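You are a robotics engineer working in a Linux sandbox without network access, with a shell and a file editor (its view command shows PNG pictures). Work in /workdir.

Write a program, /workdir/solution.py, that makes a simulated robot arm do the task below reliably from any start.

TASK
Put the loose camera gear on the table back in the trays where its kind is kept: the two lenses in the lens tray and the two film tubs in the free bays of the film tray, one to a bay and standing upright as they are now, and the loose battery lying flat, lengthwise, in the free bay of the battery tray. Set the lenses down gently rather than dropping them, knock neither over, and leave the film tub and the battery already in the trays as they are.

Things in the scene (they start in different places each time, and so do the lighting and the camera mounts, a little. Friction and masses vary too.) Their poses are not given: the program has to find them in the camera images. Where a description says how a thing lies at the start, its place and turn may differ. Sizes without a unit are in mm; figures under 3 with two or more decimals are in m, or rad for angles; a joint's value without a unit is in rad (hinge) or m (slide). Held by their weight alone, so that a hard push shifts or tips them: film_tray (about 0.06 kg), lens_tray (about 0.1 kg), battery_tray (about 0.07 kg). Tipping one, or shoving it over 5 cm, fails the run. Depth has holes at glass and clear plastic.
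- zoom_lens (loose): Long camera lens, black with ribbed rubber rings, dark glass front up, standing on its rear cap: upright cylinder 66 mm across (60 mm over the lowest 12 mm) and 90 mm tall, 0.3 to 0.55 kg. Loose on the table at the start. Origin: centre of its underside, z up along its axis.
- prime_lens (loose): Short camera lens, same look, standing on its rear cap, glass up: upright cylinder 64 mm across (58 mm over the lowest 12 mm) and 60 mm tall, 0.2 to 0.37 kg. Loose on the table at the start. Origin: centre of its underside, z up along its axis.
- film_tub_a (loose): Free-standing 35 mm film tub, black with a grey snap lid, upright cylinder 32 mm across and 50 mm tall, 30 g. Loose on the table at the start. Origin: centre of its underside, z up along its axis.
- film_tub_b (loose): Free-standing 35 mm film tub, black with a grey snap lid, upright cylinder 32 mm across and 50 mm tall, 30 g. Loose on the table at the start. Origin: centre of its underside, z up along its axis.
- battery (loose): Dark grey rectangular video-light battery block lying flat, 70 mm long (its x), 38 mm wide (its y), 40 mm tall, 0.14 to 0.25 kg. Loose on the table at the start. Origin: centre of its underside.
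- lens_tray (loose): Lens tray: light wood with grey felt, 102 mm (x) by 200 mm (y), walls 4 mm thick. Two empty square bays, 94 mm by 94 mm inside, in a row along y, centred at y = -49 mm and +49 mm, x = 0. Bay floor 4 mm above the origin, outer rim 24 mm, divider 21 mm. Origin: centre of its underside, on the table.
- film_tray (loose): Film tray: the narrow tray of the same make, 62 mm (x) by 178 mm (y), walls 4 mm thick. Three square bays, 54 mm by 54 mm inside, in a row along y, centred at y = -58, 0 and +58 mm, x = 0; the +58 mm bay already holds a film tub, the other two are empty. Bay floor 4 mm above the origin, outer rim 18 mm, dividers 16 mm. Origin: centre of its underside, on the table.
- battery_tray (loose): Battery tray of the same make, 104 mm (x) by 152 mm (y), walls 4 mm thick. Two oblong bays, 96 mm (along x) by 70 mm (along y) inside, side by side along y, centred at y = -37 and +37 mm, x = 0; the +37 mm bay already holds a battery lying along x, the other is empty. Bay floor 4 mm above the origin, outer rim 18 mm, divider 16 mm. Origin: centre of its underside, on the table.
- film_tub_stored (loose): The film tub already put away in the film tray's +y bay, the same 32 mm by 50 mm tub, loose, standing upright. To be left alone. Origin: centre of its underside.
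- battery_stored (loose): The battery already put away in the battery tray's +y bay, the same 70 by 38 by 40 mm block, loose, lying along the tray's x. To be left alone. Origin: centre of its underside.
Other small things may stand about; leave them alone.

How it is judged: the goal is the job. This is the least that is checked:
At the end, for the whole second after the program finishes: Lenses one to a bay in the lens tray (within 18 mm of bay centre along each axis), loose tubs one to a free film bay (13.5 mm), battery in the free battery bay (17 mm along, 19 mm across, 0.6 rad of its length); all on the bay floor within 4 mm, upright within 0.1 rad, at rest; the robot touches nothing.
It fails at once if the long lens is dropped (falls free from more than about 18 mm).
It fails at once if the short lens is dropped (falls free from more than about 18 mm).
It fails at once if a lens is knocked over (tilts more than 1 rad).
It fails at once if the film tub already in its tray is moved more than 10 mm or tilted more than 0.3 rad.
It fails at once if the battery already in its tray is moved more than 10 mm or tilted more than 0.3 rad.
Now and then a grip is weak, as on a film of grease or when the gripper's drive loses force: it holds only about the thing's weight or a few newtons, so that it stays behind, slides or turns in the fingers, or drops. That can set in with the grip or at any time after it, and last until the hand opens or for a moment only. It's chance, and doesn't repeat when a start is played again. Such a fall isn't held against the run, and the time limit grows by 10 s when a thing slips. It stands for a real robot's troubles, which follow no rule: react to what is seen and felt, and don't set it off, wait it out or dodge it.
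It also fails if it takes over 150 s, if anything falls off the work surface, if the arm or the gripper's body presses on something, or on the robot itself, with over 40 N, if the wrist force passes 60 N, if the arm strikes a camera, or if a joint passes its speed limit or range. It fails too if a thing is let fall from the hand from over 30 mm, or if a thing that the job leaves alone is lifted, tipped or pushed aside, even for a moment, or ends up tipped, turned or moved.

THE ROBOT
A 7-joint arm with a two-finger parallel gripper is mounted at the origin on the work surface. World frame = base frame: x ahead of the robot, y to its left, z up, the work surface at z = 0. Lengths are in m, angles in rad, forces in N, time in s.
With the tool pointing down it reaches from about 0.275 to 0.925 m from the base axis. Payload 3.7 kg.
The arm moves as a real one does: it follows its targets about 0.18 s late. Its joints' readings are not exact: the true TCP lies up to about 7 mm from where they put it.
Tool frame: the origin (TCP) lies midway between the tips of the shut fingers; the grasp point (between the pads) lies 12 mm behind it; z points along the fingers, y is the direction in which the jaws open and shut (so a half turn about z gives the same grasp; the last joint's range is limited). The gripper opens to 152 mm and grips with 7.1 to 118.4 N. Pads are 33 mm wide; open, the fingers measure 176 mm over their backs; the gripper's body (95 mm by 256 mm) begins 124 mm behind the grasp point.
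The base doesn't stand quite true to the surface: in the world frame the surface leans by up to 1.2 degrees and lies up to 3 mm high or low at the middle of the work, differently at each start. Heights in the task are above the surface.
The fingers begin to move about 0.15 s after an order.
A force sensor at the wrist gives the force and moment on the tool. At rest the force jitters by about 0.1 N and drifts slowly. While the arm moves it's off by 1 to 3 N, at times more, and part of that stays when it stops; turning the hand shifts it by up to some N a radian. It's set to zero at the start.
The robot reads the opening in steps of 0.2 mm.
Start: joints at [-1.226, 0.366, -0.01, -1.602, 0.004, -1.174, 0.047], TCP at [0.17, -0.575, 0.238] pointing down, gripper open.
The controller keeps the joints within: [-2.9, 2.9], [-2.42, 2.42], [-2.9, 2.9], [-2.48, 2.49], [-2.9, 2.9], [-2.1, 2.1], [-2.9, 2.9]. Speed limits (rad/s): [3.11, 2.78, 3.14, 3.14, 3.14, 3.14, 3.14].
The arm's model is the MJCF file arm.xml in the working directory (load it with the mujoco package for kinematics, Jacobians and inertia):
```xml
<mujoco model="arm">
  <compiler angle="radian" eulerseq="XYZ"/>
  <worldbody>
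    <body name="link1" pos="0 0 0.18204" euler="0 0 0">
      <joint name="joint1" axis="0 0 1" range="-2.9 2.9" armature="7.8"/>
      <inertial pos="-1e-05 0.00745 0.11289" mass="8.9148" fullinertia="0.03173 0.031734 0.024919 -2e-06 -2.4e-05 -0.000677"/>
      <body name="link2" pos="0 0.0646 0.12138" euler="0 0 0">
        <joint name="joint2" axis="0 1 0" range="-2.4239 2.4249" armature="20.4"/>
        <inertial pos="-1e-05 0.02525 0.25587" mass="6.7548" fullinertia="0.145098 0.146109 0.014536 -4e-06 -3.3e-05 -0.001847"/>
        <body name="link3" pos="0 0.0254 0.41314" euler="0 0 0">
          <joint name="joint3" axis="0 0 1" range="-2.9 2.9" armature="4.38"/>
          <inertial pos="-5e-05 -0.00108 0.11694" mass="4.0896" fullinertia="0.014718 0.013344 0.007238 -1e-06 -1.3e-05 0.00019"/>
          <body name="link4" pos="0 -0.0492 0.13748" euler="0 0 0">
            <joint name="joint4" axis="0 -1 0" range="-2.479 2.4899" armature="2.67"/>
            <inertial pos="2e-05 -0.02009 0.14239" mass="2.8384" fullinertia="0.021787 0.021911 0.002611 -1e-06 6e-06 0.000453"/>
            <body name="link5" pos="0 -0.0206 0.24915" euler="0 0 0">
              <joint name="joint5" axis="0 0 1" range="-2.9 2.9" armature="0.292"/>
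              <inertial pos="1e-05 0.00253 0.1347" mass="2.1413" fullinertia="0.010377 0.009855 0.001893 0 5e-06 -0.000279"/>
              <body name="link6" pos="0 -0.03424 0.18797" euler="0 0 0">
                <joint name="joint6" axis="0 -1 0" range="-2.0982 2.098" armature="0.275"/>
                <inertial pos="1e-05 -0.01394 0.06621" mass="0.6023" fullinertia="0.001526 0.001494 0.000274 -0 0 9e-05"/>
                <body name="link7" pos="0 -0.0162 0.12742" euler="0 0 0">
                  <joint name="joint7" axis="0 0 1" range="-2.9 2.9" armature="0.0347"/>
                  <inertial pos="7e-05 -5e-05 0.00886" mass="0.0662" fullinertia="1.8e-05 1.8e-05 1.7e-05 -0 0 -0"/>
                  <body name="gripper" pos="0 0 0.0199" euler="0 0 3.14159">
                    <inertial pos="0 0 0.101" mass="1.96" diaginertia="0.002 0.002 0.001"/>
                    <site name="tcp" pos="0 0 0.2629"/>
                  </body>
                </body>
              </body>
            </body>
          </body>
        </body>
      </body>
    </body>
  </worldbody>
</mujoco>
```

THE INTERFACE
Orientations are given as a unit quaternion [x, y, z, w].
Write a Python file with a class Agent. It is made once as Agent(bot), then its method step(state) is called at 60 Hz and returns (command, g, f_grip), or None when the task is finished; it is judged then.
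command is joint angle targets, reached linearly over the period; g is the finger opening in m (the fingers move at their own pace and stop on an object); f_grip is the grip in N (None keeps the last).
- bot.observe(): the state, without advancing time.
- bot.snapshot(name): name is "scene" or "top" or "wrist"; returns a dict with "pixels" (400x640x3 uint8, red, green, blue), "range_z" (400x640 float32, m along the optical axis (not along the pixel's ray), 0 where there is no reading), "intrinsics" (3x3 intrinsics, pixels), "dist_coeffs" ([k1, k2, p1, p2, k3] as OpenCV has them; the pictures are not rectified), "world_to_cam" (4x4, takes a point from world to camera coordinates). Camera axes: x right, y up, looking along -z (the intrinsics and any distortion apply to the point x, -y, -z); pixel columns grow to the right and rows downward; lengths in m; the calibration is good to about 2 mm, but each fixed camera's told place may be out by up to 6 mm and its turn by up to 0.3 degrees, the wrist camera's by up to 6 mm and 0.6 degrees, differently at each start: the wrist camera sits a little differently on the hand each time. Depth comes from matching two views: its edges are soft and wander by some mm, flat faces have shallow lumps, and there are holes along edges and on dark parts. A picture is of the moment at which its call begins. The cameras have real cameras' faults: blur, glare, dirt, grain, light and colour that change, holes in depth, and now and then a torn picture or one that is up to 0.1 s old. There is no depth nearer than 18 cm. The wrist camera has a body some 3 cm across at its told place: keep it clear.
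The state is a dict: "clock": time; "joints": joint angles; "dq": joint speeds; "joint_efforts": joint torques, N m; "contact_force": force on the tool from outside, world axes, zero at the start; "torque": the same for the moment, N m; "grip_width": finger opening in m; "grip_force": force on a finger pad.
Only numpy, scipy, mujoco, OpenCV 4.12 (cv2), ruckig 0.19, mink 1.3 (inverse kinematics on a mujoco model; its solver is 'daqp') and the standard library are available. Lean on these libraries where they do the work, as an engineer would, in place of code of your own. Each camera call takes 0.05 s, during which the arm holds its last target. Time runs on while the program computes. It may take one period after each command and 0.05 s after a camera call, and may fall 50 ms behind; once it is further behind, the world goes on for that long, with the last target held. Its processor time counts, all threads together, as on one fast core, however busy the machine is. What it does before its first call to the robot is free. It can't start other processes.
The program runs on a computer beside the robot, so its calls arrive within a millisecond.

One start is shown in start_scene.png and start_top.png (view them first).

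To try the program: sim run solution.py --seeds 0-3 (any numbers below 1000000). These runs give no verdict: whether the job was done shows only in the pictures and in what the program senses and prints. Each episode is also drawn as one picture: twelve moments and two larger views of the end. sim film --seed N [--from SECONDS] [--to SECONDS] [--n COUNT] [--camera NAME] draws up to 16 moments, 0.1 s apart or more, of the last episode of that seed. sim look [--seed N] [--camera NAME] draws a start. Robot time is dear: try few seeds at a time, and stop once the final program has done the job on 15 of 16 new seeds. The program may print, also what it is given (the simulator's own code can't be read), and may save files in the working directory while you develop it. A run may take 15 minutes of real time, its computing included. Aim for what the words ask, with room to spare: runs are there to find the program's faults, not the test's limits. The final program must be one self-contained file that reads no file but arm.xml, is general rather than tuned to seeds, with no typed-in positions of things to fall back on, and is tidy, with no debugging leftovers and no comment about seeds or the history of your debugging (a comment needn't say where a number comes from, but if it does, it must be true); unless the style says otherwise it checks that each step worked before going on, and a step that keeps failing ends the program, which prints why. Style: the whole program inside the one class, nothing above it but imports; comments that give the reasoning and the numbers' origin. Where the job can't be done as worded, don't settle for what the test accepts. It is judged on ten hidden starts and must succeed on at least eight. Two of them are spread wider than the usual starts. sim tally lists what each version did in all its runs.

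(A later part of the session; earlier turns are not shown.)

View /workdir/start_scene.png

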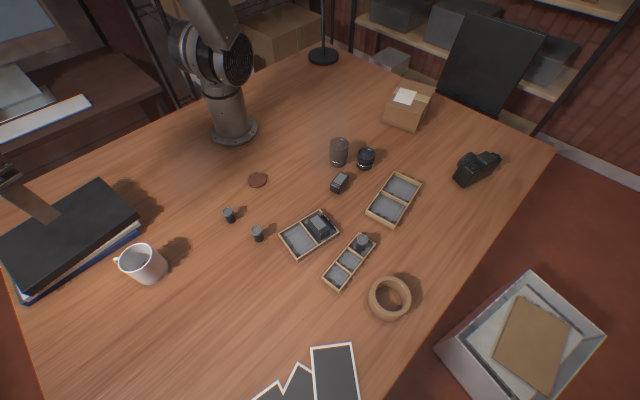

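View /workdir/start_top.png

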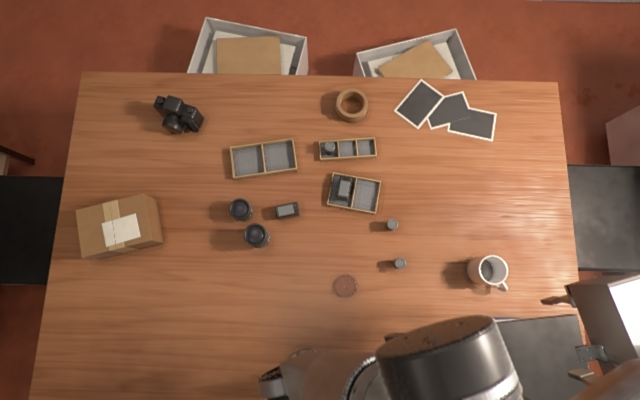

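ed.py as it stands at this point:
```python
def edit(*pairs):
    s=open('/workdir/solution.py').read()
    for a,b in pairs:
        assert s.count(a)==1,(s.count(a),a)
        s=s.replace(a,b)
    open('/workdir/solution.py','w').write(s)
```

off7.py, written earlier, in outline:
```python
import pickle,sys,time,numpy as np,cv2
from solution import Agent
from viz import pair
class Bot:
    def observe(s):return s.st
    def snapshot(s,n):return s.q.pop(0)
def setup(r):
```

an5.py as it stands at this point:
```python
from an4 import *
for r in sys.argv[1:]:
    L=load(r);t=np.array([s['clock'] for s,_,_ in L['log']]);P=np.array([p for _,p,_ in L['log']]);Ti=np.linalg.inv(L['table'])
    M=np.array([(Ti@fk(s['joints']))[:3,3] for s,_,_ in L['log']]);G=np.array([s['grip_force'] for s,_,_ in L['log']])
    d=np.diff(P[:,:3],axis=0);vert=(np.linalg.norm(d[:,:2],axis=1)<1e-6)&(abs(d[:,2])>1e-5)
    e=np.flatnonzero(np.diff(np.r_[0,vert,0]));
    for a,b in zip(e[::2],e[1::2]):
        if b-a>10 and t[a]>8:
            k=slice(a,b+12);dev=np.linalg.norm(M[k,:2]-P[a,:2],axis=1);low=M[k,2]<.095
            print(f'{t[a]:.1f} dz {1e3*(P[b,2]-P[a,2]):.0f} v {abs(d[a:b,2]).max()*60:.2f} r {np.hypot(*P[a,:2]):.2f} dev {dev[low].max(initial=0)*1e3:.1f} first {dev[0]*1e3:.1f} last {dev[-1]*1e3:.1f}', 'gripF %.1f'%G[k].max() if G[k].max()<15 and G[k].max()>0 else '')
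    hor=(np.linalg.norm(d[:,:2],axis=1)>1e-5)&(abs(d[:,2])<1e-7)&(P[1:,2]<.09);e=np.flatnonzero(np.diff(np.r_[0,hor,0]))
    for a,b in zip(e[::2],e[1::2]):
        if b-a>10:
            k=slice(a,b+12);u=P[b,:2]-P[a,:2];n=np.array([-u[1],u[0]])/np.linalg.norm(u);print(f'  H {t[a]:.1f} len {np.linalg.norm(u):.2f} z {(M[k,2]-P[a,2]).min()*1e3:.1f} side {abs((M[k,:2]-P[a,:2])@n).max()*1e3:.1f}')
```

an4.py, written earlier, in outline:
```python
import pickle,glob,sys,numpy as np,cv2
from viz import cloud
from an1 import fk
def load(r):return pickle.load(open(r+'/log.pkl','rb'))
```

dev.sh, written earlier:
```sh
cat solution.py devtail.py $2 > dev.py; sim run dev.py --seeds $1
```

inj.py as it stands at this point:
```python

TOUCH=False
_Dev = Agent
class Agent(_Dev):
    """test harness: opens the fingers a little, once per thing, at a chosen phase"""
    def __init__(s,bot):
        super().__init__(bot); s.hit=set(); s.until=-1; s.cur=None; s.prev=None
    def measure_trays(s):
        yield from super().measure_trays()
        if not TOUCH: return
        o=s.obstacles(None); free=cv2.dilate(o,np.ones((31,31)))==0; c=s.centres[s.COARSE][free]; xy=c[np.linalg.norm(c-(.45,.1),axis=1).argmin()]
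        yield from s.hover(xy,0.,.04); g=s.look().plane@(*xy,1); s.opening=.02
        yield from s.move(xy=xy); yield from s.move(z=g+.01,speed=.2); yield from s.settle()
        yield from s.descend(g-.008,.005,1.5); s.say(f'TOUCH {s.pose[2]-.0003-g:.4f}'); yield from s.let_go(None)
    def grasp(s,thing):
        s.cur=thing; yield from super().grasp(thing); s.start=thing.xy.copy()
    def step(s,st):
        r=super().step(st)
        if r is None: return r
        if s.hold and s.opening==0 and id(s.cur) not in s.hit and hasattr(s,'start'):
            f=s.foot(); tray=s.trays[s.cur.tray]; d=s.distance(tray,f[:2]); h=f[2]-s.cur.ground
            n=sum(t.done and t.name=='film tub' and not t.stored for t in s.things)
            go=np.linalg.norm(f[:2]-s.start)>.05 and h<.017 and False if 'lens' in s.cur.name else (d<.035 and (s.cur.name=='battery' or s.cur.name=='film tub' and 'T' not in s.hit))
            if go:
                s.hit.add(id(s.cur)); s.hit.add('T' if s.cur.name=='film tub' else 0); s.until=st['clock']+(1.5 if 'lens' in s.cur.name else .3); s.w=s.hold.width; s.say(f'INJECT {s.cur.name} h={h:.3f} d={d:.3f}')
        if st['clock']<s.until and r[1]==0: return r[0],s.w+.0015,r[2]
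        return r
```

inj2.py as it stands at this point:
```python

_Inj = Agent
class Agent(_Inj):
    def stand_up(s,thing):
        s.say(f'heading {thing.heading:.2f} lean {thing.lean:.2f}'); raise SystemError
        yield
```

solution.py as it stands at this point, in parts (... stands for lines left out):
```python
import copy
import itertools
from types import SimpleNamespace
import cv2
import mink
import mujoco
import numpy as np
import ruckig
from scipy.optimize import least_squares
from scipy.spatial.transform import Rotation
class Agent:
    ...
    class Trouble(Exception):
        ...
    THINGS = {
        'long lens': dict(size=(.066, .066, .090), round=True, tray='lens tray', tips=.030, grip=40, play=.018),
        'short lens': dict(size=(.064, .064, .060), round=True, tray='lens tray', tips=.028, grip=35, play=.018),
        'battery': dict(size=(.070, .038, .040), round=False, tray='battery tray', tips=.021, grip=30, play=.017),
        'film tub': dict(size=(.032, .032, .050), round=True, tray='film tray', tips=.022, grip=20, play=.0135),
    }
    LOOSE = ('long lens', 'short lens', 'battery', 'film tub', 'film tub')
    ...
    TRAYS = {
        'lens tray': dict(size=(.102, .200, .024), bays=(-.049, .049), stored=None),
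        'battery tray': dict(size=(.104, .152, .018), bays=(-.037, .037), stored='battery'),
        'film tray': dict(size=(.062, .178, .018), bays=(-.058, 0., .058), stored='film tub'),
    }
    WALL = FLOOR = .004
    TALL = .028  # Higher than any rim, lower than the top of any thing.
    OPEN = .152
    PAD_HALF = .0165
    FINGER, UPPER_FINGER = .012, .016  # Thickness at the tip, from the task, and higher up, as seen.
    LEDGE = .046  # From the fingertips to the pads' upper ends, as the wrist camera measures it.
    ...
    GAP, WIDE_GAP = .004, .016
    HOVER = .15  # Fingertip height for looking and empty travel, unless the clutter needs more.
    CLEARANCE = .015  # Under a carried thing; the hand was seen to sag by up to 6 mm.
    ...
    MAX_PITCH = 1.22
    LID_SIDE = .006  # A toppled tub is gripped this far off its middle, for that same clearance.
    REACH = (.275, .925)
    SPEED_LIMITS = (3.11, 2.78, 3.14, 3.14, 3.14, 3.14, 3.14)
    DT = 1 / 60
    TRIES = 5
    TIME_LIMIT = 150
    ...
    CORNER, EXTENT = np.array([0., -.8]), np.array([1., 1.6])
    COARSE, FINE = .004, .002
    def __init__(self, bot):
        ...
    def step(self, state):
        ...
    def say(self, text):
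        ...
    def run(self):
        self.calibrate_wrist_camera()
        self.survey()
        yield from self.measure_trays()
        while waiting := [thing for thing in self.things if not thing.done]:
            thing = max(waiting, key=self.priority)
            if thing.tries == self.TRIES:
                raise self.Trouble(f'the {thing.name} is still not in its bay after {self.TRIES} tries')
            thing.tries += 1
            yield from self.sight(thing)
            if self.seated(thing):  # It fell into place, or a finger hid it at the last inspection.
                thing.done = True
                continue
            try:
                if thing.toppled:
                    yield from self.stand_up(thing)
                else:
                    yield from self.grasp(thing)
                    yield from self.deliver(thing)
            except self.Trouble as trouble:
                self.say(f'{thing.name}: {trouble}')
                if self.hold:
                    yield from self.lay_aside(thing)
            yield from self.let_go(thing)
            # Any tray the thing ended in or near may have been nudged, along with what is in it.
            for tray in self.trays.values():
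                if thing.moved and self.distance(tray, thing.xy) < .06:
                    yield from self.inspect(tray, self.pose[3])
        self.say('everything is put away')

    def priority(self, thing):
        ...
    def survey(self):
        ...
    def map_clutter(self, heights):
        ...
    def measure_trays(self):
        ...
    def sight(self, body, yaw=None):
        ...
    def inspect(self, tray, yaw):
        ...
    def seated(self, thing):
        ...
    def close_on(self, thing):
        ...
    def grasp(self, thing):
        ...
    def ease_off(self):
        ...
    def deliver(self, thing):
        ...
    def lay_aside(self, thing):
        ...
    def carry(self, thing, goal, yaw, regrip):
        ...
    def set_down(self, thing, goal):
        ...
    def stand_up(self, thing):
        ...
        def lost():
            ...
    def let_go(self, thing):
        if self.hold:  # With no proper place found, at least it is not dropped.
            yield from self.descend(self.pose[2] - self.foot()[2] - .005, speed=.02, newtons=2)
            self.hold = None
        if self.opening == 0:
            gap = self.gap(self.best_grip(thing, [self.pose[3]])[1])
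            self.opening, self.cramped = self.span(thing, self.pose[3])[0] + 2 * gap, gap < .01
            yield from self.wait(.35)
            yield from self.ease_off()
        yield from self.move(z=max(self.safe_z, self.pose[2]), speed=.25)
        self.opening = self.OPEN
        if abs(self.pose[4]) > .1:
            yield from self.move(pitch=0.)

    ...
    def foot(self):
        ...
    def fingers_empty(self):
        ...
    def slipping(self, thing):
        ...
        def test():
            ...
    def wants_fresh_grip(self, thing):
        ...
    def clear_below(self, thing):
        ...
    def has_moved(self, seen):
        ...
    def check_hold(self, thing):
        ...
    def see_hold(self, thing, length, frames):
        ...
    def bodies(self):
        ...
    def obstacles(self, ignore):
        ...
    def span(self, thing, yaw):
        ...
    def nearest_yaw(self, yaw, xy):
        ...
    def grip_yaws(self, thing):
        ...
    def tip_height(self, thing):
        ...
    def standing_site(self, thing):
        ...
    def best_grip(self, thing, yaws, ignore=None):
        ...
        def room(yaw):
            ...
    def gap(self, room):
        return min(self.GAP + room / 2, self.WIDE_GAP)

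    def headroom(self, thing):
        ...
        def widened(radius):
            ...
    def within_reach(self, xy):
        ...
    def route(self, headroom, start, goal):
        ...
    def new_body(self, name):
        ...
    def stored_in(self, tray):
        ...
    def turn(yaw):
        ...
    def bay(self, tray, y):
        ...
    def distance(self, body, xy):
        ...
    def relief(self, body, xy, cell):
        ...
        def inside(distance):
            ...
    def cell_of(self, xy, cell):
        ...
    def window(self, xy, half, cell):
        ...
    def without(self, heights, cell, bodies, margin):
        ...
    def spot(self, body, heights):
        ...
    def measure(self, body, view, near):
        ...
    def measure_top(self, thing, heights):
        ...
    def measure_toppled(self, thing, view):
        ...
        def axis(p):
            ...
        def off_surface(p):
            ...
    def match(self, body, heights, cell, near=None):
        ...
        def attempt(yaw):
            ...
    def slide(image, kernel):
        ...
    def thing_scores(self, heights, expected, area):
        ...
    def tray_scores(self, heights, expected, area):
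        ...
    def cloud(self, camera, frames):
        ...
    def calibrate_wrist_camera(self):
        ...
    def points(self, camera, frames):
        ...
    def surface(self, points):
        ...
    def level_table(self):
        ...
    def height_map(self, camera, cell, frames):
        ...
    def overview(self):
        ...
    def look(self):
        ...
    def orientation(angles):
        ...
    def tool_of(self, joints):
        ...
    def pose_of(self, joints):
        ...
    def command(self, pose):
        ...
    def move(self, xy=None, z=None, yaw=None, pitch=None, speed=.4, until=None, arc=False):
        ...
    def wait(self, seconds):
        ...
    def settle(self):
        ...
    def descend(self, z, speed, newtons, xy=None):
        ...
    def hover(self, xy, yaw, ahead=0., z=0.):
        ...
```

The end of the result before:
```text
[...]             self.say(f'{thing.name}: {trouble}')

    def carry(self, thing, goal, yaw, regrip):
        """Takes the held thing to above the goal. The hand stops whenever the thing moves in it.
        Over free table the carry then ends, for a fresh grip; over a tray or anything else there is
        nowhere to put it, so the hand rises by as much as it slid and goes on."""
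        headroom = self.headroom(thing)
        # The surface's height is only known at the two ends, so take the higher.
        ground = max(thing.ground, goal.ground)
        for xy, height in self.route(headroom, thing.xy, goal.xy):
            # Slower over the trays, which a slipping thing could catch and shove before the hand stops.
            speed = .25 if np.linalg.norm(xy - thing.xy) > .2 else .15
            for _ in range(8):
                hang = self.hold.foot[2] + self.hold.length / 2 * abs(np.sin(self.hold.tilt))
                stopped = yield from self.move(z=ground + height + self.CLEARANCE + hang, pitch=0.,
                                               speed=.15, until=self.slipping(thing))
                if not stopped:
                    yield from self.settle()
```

```bash
cd /workdir; python - <<'E'
from ed import edit
edit(
("""        if self.opening == 0:
            gap""","""        if self.opening == 0 and self.state['grip_width'] > .01:  # Empty fingers rise shut.
            gap"""),
("self.span(thing, self.pose[3])[0] + 2 * gap, gap < .01","self.state['grip_width'] + 2 * gap, gap < .01"),
("        return min(self.GAP + room / 2, self.WIDE_GAP)",'''        """Most of the room stays outside the fingers: the surroundings are known less well than the thing."""
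        return min(self.GAP + room / 3, self.WIDE_GAP)'''),
("""            yield from self.sight(thing)
            if self.seated""","""            view = yield from self.sight(thing)
            for other in waiting:  # The fingers will pass close by its neighbours, so measure those too.
                if not other.handled and 0 < np.linalg.norm(other.xy - thing.xy) < .12:
                    self.measure(other, view, near=.016)
            if self.seated"""),
)
E
cat > inj4.py <<'E'

_Inj = Agent
class Agent(_Inj):
    def survey(s):
        super().survey()
        s.things[2].xy=s.things[2].xy+(-.1,.1)
        s.trays['film tray'].xy=s.trays['film tray'].xy+(-.12,0)
E
cat devtail.py >/dev/null; sed "s/(s.cur.name=='battery' or /(/" inj.py > inj5.py; sed 's/_Inj = Agent/_I = Agent/; s/(_Inj)/(_I)/' inj4.py > inj6.py; (sh dev.sh 16 inj6.py; sh dev.sh 13,17,18 inj5.py)
```

```text
seed 16: ran (113.8 s, 5.98 s of it while the program computed)
  peaks (forces smoothed over 0.04 s; joint_speed as a share of its limit): {'wrist_N': 20.01, 'joint_speed': 0.49}
  printed:
      9.7 s  the film tray is not where it was expected
     31.9 s  film tub is in its bay: 1.1 mm off centre, -0.1 mm off the floor, leaning 0.03 rad, turned 0.00 rad
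     35.4 s  the battery is not where it was expected
     57.7 s  battery is in its bay: 2.2 mm off centre, +1.6 mm off the floor, leaning 0.01 rad, turned 0.01 rad
     74.0 s  film tub is in its bay: 0.9 mm off centre, -0.2 mm off the floor, leaning 0.00 rad, turned 0.00 rad
     89.9 s  short lens is in its bay: 2.5 mm off centre, +0.6 mm off the floor, leaning 0.01 rad, turned 0.00 rad
     96.0 s  long lens moved in the fingers: 13 mm down, 0 mm along, 0.00 rad
     96.2 s  long lens: the grip is weak; putting it down for a fresh one
    111.9 s  long lens is in its bay: 1.2 mm off centre, +0.5 mm off the floor, leaning 0.01 rad, turned 0.00 rad
    111.9 s  everything is put away
    data/r25263122
seed 16 drawn, picture: /workdir/pics/film_46_16.png
1 run
seed 13: ran (56.46 s, 3.92 s of it while the program computed)
  peaks (forces smoothed over 0.04 s; joint_speed as a share of its limit): {'wrist_N': 3.33, 'joint_speed': 0.43}
  printed:
     25.8 s  battery is in its bay: 1.5 mm off centre, +1.3 mm off the floor, leaning 0.01 rad, turned 0.02 rad
     36.7 s  INJECT film tub h=0.049 d=0.023
     37.5 s  film tub: it slipped out of the fingers
     40.7 s  the film tub is not where it was expected
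     47.3 s  the film tub is not where it was expected
     54.6 s  the film tub is not where it was expected
     54.6 s  giving up: cannot find the film tub in a pose it can be handled in
    data/r25392726
seed 17: ran (132.16 s, 6.52 s of it while the program computed)
  peaks (forces smoothed over 0.04 s; joint_speed as a share of its limit): {'wrist_N': 28.98, 'joint_speed': 0.47}
  printed:
     15.8 s  battery moved in the fingers: 6 mm down, -1 mm along, 0.00 rad
     15.8 s  battery: the grip is weak; putting it down for a fresh one
     33.7 s  battery is in its bay: 2.2 mm off centre, +1.8 mm off the floor, leaning 0.02 rad, turned 0.01 rad
     44.3 s  INJECT film tub h=0.054 d=0.032
     45.0 s  film tub: it slipped out of the fingers
     50.6 s  the film tub has toppled
     83.9 s  film tub is in its bay: 0.8 mm off centre, -0.2 mm off the floor, leaning 0.02 rad, turned 0.00 rad
    100.3 s  film tub is in its bay: 2.7 mm off centre, -0.3 mm off the floor, leaning 0.03 rad, turned 0.00 rad
    113.6 s  short lens is in its bay: 0.5 mm off centre, +0.5 mm off the floor, leaning 0.01 rad, turned 0.00 rad
    129.9 s  long lens is in its bay: 1.7 mm off centre, +0.7 mm off the floor, leaning 0.01 rad, turned 0.00 rad
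    129.9 s  everything is put away
    data/r25579767
seed 18: ran (123.91 s, 7.21 s of it while the program computed)
  peaks (forces smoothed over 0.04 s; joint_speed as a share of its limit): {'wrist_N': 8.02, 'joint_speed': 0.56}
  printed:
     24.6 s  battery is in its bay: 0.7 mm off centre, +1.4 mm off the floor, leaning 0.01 rad, turned 0.01 rad
     36.7 s  INJECT film tub h=0.052 d=0.028
     37.5 s  film tub: it slipped out of the fingers
     39.3 s  film tub is badly seated: 20.4 mm off centre, -3.8 mm off the floor, leaning 0.20 rad, turned 0.00 rad
     41.6 s  the film tub has toppled
     72.8 s  film tub is in its bay: 0.6 mm off centre, -0.6 mm off the floor, leaning 0.01 rad, turned 0.00 rad
     88.2 s  film tub is in its bay: 1.1 mm off centre, -0.4 mm off the floor, leaning 0.03 rad, turned 0.00 rad
    103.8 s  short lens is in its bay: 0.5 mm off centre, -0.1 mm off the floor, leaning 0.01 rad, turned 0.00 rad
    120.6 s  long lens is in its bay: 0.5 mm off centre, +0.1 mm off the floor, leaning 0.02 rad, turned 0.00 rad
    120.6 s  everything is put away
    data/r25566286
seed 13 drawn, picture: /workdir/pics/film_49_13.png
seed 17 drawn, picture: /workdir/pics/film_49_17.png
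seed 18 drawn, picture: /workdir/pics/film_49_18.png
3 run
```

```bash
cd /workdir; cat > off8.py <<'E'
from off7 import *
import solution
r='data/r25392726';a,L,get,view=setup(r);I=[]
ls=solution.least_squares
def spy(*x,**k):
    f=ls(*x,**k);print('   ',f.x,round(f.cost*1e6),len(f.fun),np.percentile(abs(f.fun),[50,80]));return f
solution.least_squares=spy
for n in [n for t,x,n in L['said'] if 'not where' in x][:2]:
    v=view(n);I.append(pair(get(n-1)[1]))
    a.measure(a.trays['film tray'],v,.05);a.measure(a.things[6],v,.02)
    th=a.things[3] if np.linalg.norm(a.things[3].xy-a.pose[:2])>np.linalg.norm(a.things[4].xy-a.pose[:2]) or a.things[3].handled else a.things[4];th.handled=True;th.xy=a.pose[:2]+a.turn(a.pose[3])@(.04,0);print(a.measure_toppled(th,v),th.xy,th.heading,th.lean)
cv2.imwrite('a.png',np.vstack(I))
E
python off8.py; python an5.py data/r25579767 data/r25566286 | grep gripF;  python - <<'E'
from an4 import *
L=load('data/r25579767');f=np.array([np.linalg.norm(s['contact_force']) for s,_,_ in L['log']]);t=np.array([s['clock'] for s,_,_ in L['log']]);print(t[f>20][[0,-1]])
plot(['data/r25579767'],12,26,out='b.png')
E
```

View /workdir/a.png

View /workdir/b.png

```text
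False [0.6317 0.1945] 0.0 0.0
    [ 0.5785 -0.0476  0.0148  1.5671 -0.3945] 263 1461 [0.0004 0.0008]
    [ 0.5799 -0.0475  0.005  -0.0385  1.3895] 3167 1461 [0.0018 0.0051]
    [ 0.5785 -0.0476  0.0148  1.5745  2.7471] 263 1461 [0.0004 0.0008]
    [ 0.5785 -0.0476  0.0148  1.5745  2.7471] 263 1461 [0.0004 0.0008]
    [ 0.5799 -0.0473  0.005   0.0481  4.5279] 3167 1461 [0.0017 0.0051]
    [ 0.5785 -0.0476  0.0148  1.5671  5.8887] 263 1461 [0.0004 0.0008]
    [ 0.5785 -0.0476  0.0148  1.5671 -0.3945] 263 1461 [0.0004 0.0008]
    [ 0.5785 -0.0476  0.0148  1.5671 -0.3945] 263 1461 [0.0004 0.0008]
    [ 0.5785 -0.0476  0.0148  1.5745  2.7471] 263 1461 [0.0004 0.0008]
    [ 0.5785 -0.0476  0.0148  1.5745  2.7471] 263 1461 [0.0004 0.0008]
    [ 0.5785 -0.0476  0.0148  1.5745  2.7471] 263 1461 [0.0004 0.0008]
    [ 0.5785 -0.0476  0.0148  1.5671  5.8887] 263 1461 [0.0004 0.0008]
True [ 0.584  -0.0499] -0.3944536999021928 1.5671270934836528
[ 14.2    106.5667]
```

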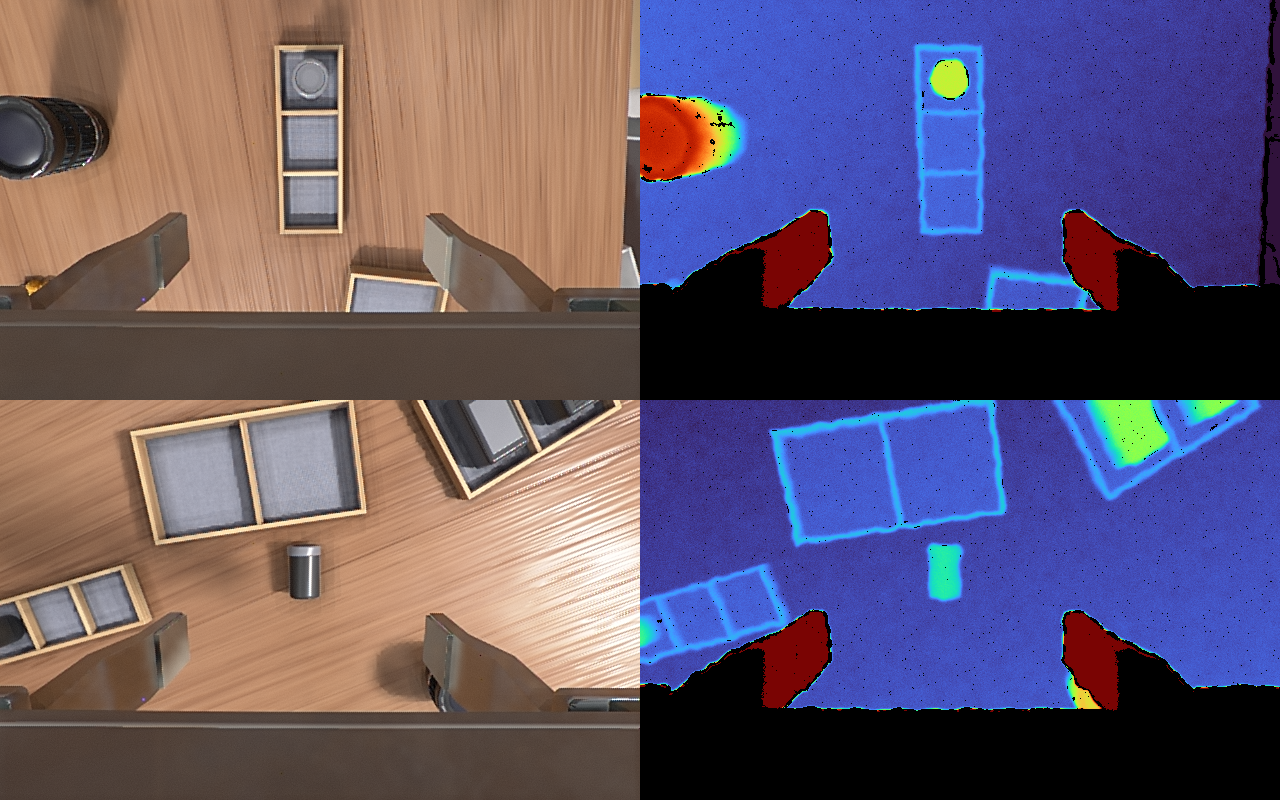

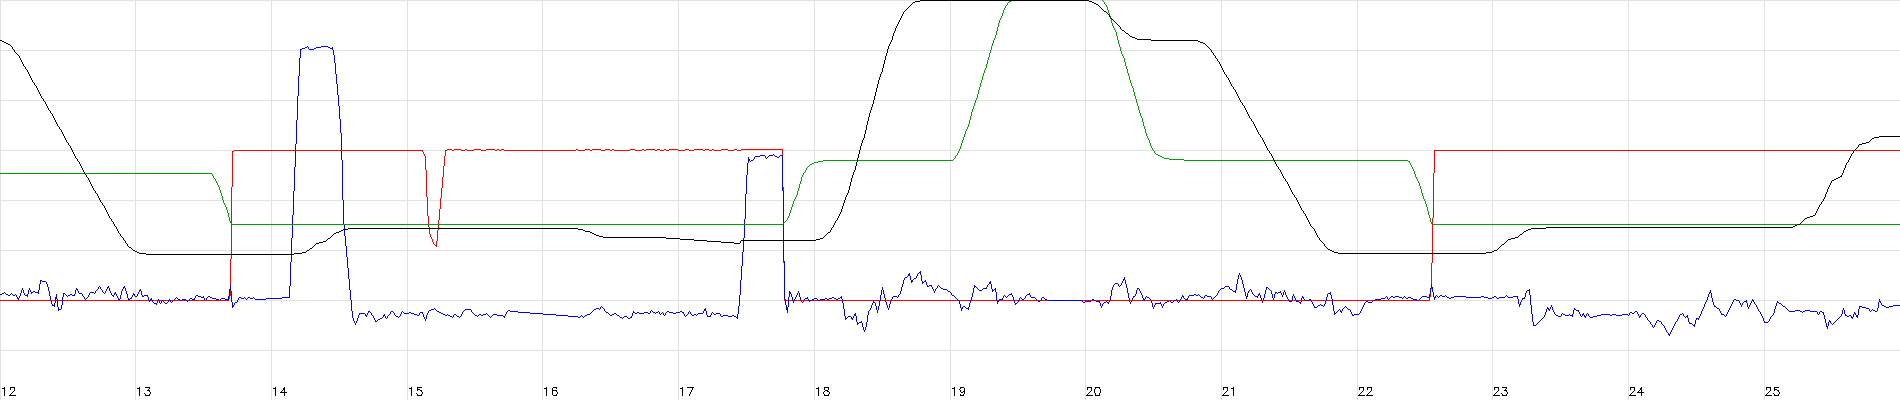

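```bash
cd /workdir; python - <<'E'
from an4 import *
np.set_printoptions(precision=1,suppress=True,linewidth=200)
L=load('data/r25579767');Ti=np.linalg.inv(L['table'])
for t0,t1 in ((13.0,14.7),(105.3,106.8)):
  q0=None
  for s,p,g in L['log'][::4]:
    if t0<s['clock']<t1:
        m=(Ti@fk(s['joints']))[:3,3]
        if q0 is None:q0=s['joints']
        print(round(s['clock'],2),'cmdz %.1f'%(p[2]*1e3),(m-p[:3])*1e3,(s['joints']-q0)*1e3,s['contact_force'],g,round(s['grip_force']))
  print()
for r in sorted(glob.glob('data/r25*')):
    L=load(r);f=np.array([np.linalg.norm(s['contact_force']) for s,_,_ in L['log']]);t=np.array([s['clock'] for s,_,_ in L['log']]);e=np.flatnonzero(np.diff(np.r_[0,f>8,0]));print([(round(float(t[a]),1),round(f[a:b].max())) for a,b in zip(e[::2],e[1::2])])
E
```

```text
13.05 cmdz 23.1 [ 0.1 -0.2 13.2] [0. 0. 0. 0. 0. 0. 0.] [0.5 0.2 0.3] 0.06333431445978745 0
13.12 cmdz 22.9 [-0.3 -0.4  7.1] [ 0.2 11.3  0.  -4.1  0.6 14.3 -0.6] [ 0.2 -0.2  0.2] 0.06333431445978745 0
13.18 cmdz 22.9 [-0.6 -0.6  3. ] [ 0.3 18.9  0.  -6.7  1.  23.6 -1. ] [-0.1 -0.1 -0.3] 0.06333431445978745 0
13.25 cmdz 22.9 [-0.6 -0.5  1.1] [ 0.3 22.4  0.  -8.   1.1 28.7 -1.3] [-0.3 -0.7  0. ] 0.06333431445978745 0
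13.32 cmdz 22.9 [-0.2 -0.4  0.5] [ 0.4 23.3  0.  -8.6  1.2 31.4 -1.5] [-0.2 -0.7  0.1] 0.06333431445978745 0
13.38 cmdz 22.9 [ 0.2 -0.2  0.5] [ 0.4 23.4  0.  -8.8  1.3 32.8 -1.6] [-0.2 -0.4 -0.1] 0.06333431445978745 0
13.45 cmdz 22.9 [ 0.3 -0.1  0.5] [ 0.5 23.3  0.  -8.9  1.3 33.4 -1.6] [-0.  -0.5  0.4] 0.0 0
13.52 cmdz 22.9 [ 0.3 -0.1  0.4] [ 0.5 23.3  0.  -9.   1.3 33.7 -1.7] [-0.2 -0.2 -0. ] 0.0 0
13.58 cmdz 22.9 [ 0.3 -0.1  0.4] [ 0.5 23.3  0.  -9.1  1.3 33.8 -1.7] [-0.3 -0.7  0.1] 0.0 0
13.65 cmdz 22.9 [ 0.3 -0.1  0.4] [ 0.5 23.3 -0.  -9.1  1.3 33.9 -1.7] [-0.2 -0.6  0.2] 0.0 0
13.72 cmdz 22.9 [ 0.3 -0.1  0.4] [ 0.5 23.3  0.  -9.2  1.3 33.9 -1.7] [-0.  -0.7 -0.7] 0.0 30
13.78 cmdz 22.9 [ 0.3 -0.1  0.4] [ 0.5 23.4  0.  -9.2  1.3 33.9 -1.7] [-0.1 -0.3  0.2] 0.0 30
13.85 cmdz 22.9 [ 0.3 -0.1  0.4] [ 0.5 23.3  0.  -9.2  1.3 33.9 -1.7] [-0.2 -0.4  0.1] 0.0 30
14.13 cmdz 23.0 [ 0.3 -0.1  0.4] [ 0.5 23.3  0.  -9.2  1.3 33.9 -1.7] [-0.  -0.5  0.3] 0.0 30
14.25 cmdz 23.9 [ 0.3 -0.1 -0.7] [ 0.5 23.6 -0.  -9.   1.3 33.7 -1.7] [-3.3  0.1 25.2] 0.0 30
14.32 cmdz 27.0 [ 0.3 -0.1 -3.8] [ 0.5 23.6 -0.  -9.   1.3 33.7 -1.7] [-3.2  0.  25.1] 0.0 30
14.43 cmdz 31.1 [ 0.3 -0.1 -7.9] [ 0.5 23.6 -0.  -9.   1.3 33.7 -1.7] [-3.5  0.1 25.1] 0.0 30
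14.5 cmdz 34.5 [  0.3  -0.1 -11.2] [ 0.5 23.6 -0.  -8.9  1.3 33.5 -1.7] [ 2.   1.7 18.9] 0.0 30
14.62 cmdz 35.7 [ -3.6  -1.7 -11.3] [ 0.5 21.   0.  -9.2  1.3 22.2 -1.7] [-0.6 -0.1 -2.4] 0.0 30
14.68 cmdz 35.8 [-5.1 -2.3 -9.2] [ 0.5 16.5 -0.  -9.2  1.3 15.  -1.7] [-0.7 -0.2 -1.3] 0.0 30

105.32 cmdz 28.5 [ 0.5 -1.9  6.4] [0. 0. 0. 0. 0. 0. 0.] [ 0.5  0.9 -1. ] 0.096 0
105.38 cmdz 28.5 [ 0.2 -1.9  2.7] [-0.   7.5  0.  -2.5  1.2  9.3 -0.3] [-0.4  0.6 -1.2] 0.096 0
105.45 cmdz 28.5 [ 0.3 -1.7  1. ] [ 0.  10.8 -0.  -3.7  2.1 14.3 -0.6] [ 0.3  0.2 -0.4] 0.096 0
105.52 cmdz 28.5 [ 0.6 -1.4  0.6] [ 0.  11.6 -0.  -4.2  2.6 16.9 -0.6] [0.5 0.1 0.2] 0.096 0
105.58 cmdz 28.5 [ 0.9 -1.1  0.5] [ 0.  11.6 -0.  -4.3  3.  18.3 -0.7] [0.  0.3 0.3] 0.096 0
105.65 cmdz 28.5 [ 1.  -1.   0.5] [ 0.  11.6 -0.  -4.4  3.3 18.9 -0.7] [0.2 0.3 0.3] 0.0 0
105.72 cmdz 28.5 [ 1.  -0.9  0.5] [ 0.  11.6 -0.  -4.5  3.5 19.2 -0.7] [0.1 0.1 0.2] 0.0 0
105.78 cmdz 28.5 [ 1.  -0.9  0.5] [ 0.  11.6 -0.  -4.6  3.7 19.3 -0.8] [0.1 0.3 0. ] 0.0 0
105.85 cmdz 28.5 [ 1.  -0.9  0.5] [ 0.  11.6 -0.  -4.6  3.8 19.3 -0.7] [0.1 0.2 0.1] 0.0 0
105.92 cmdz 28.5 [ 0.9 -0.9  0.4] [ 0.  11.6 -0.  -4.6  3.8 19.4 -0.8] [0.1 0.2 0.1] 0.0 0
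105.98 cmdz 28.5 [ 0.8 -0.7  0.4] [ 0.6 11.6 -0.1 -4.7  3.8 19.3 -0.7] [ 1.5 -2.3  0.7] 0.0 35
106.05 cmdz 28.5 [ 0.7 -0.6  0.4] [ 1.4 11.6 -0.3 -4.6  3.8 19.4 -0.7] [ 0.9 -0.5 -0.5] 0.0 35
106.27 cmdz 28.5 [ 0.5 -0.2  0.3] [ 2.9 12.  -0.8 -4.5  3.8 19.3 -0.7] [-0.7 -1.2 24.1] 0.0 35
106.38 cmdz 29.5 [ 0.4 -0.2 -0.7] [ 3.1 12.  -0.9 -4.5  3.8 19.3 -0.7] [-0.  -1.5 22.4] 0.0 35
106.45 cmdz 33.1 [ 0.5 -0.2 -4.3] [ 3.1 12.  -1.  -4.5  3.8 19.3 -0.7] [ 0.1 -1.5 22.2] 0.0 35
106.57 cmdz 39.9 [  0.4  -0.2 -11. ] [ 3.2 12.  -1.  -4.4  3.8 19.2 -0.7] [ 1.4 -1.  20.4] 0.0 35
106.63 cmdz 48.3 [ -0.3  -0.6 -19.3] [ 3.2 11.5 -0.9 -4.6  3.9 17.2 -0.8] [ 1.5  3.  -3.1] 0.0 35
106.7 cmdz 56.5 [ -4.2  -3.2 -25.7] [ 3.1  7.1 -0.9 -4.7  3.9  3.  -0.7] [-0.1  1.6 -4.3] 0.0 35

[(29.6, 10), (55.2, 20), (71.9, 16), (79.6, 9), (79.7, 9), (87.3, 10), (94.9, 9), (94.9, 10), (102.1, 11)]
[]
[(21.5, 8), (21.6, 8), (21.6, 8), (21.8, 8), (21.8, 8), (93.0, 10)]
[(14.2, 26), (17.5, 15), (31.2, 29), (97.8, 8), (106.3, 24), (127.4, 8), (127.6, 8)]
```

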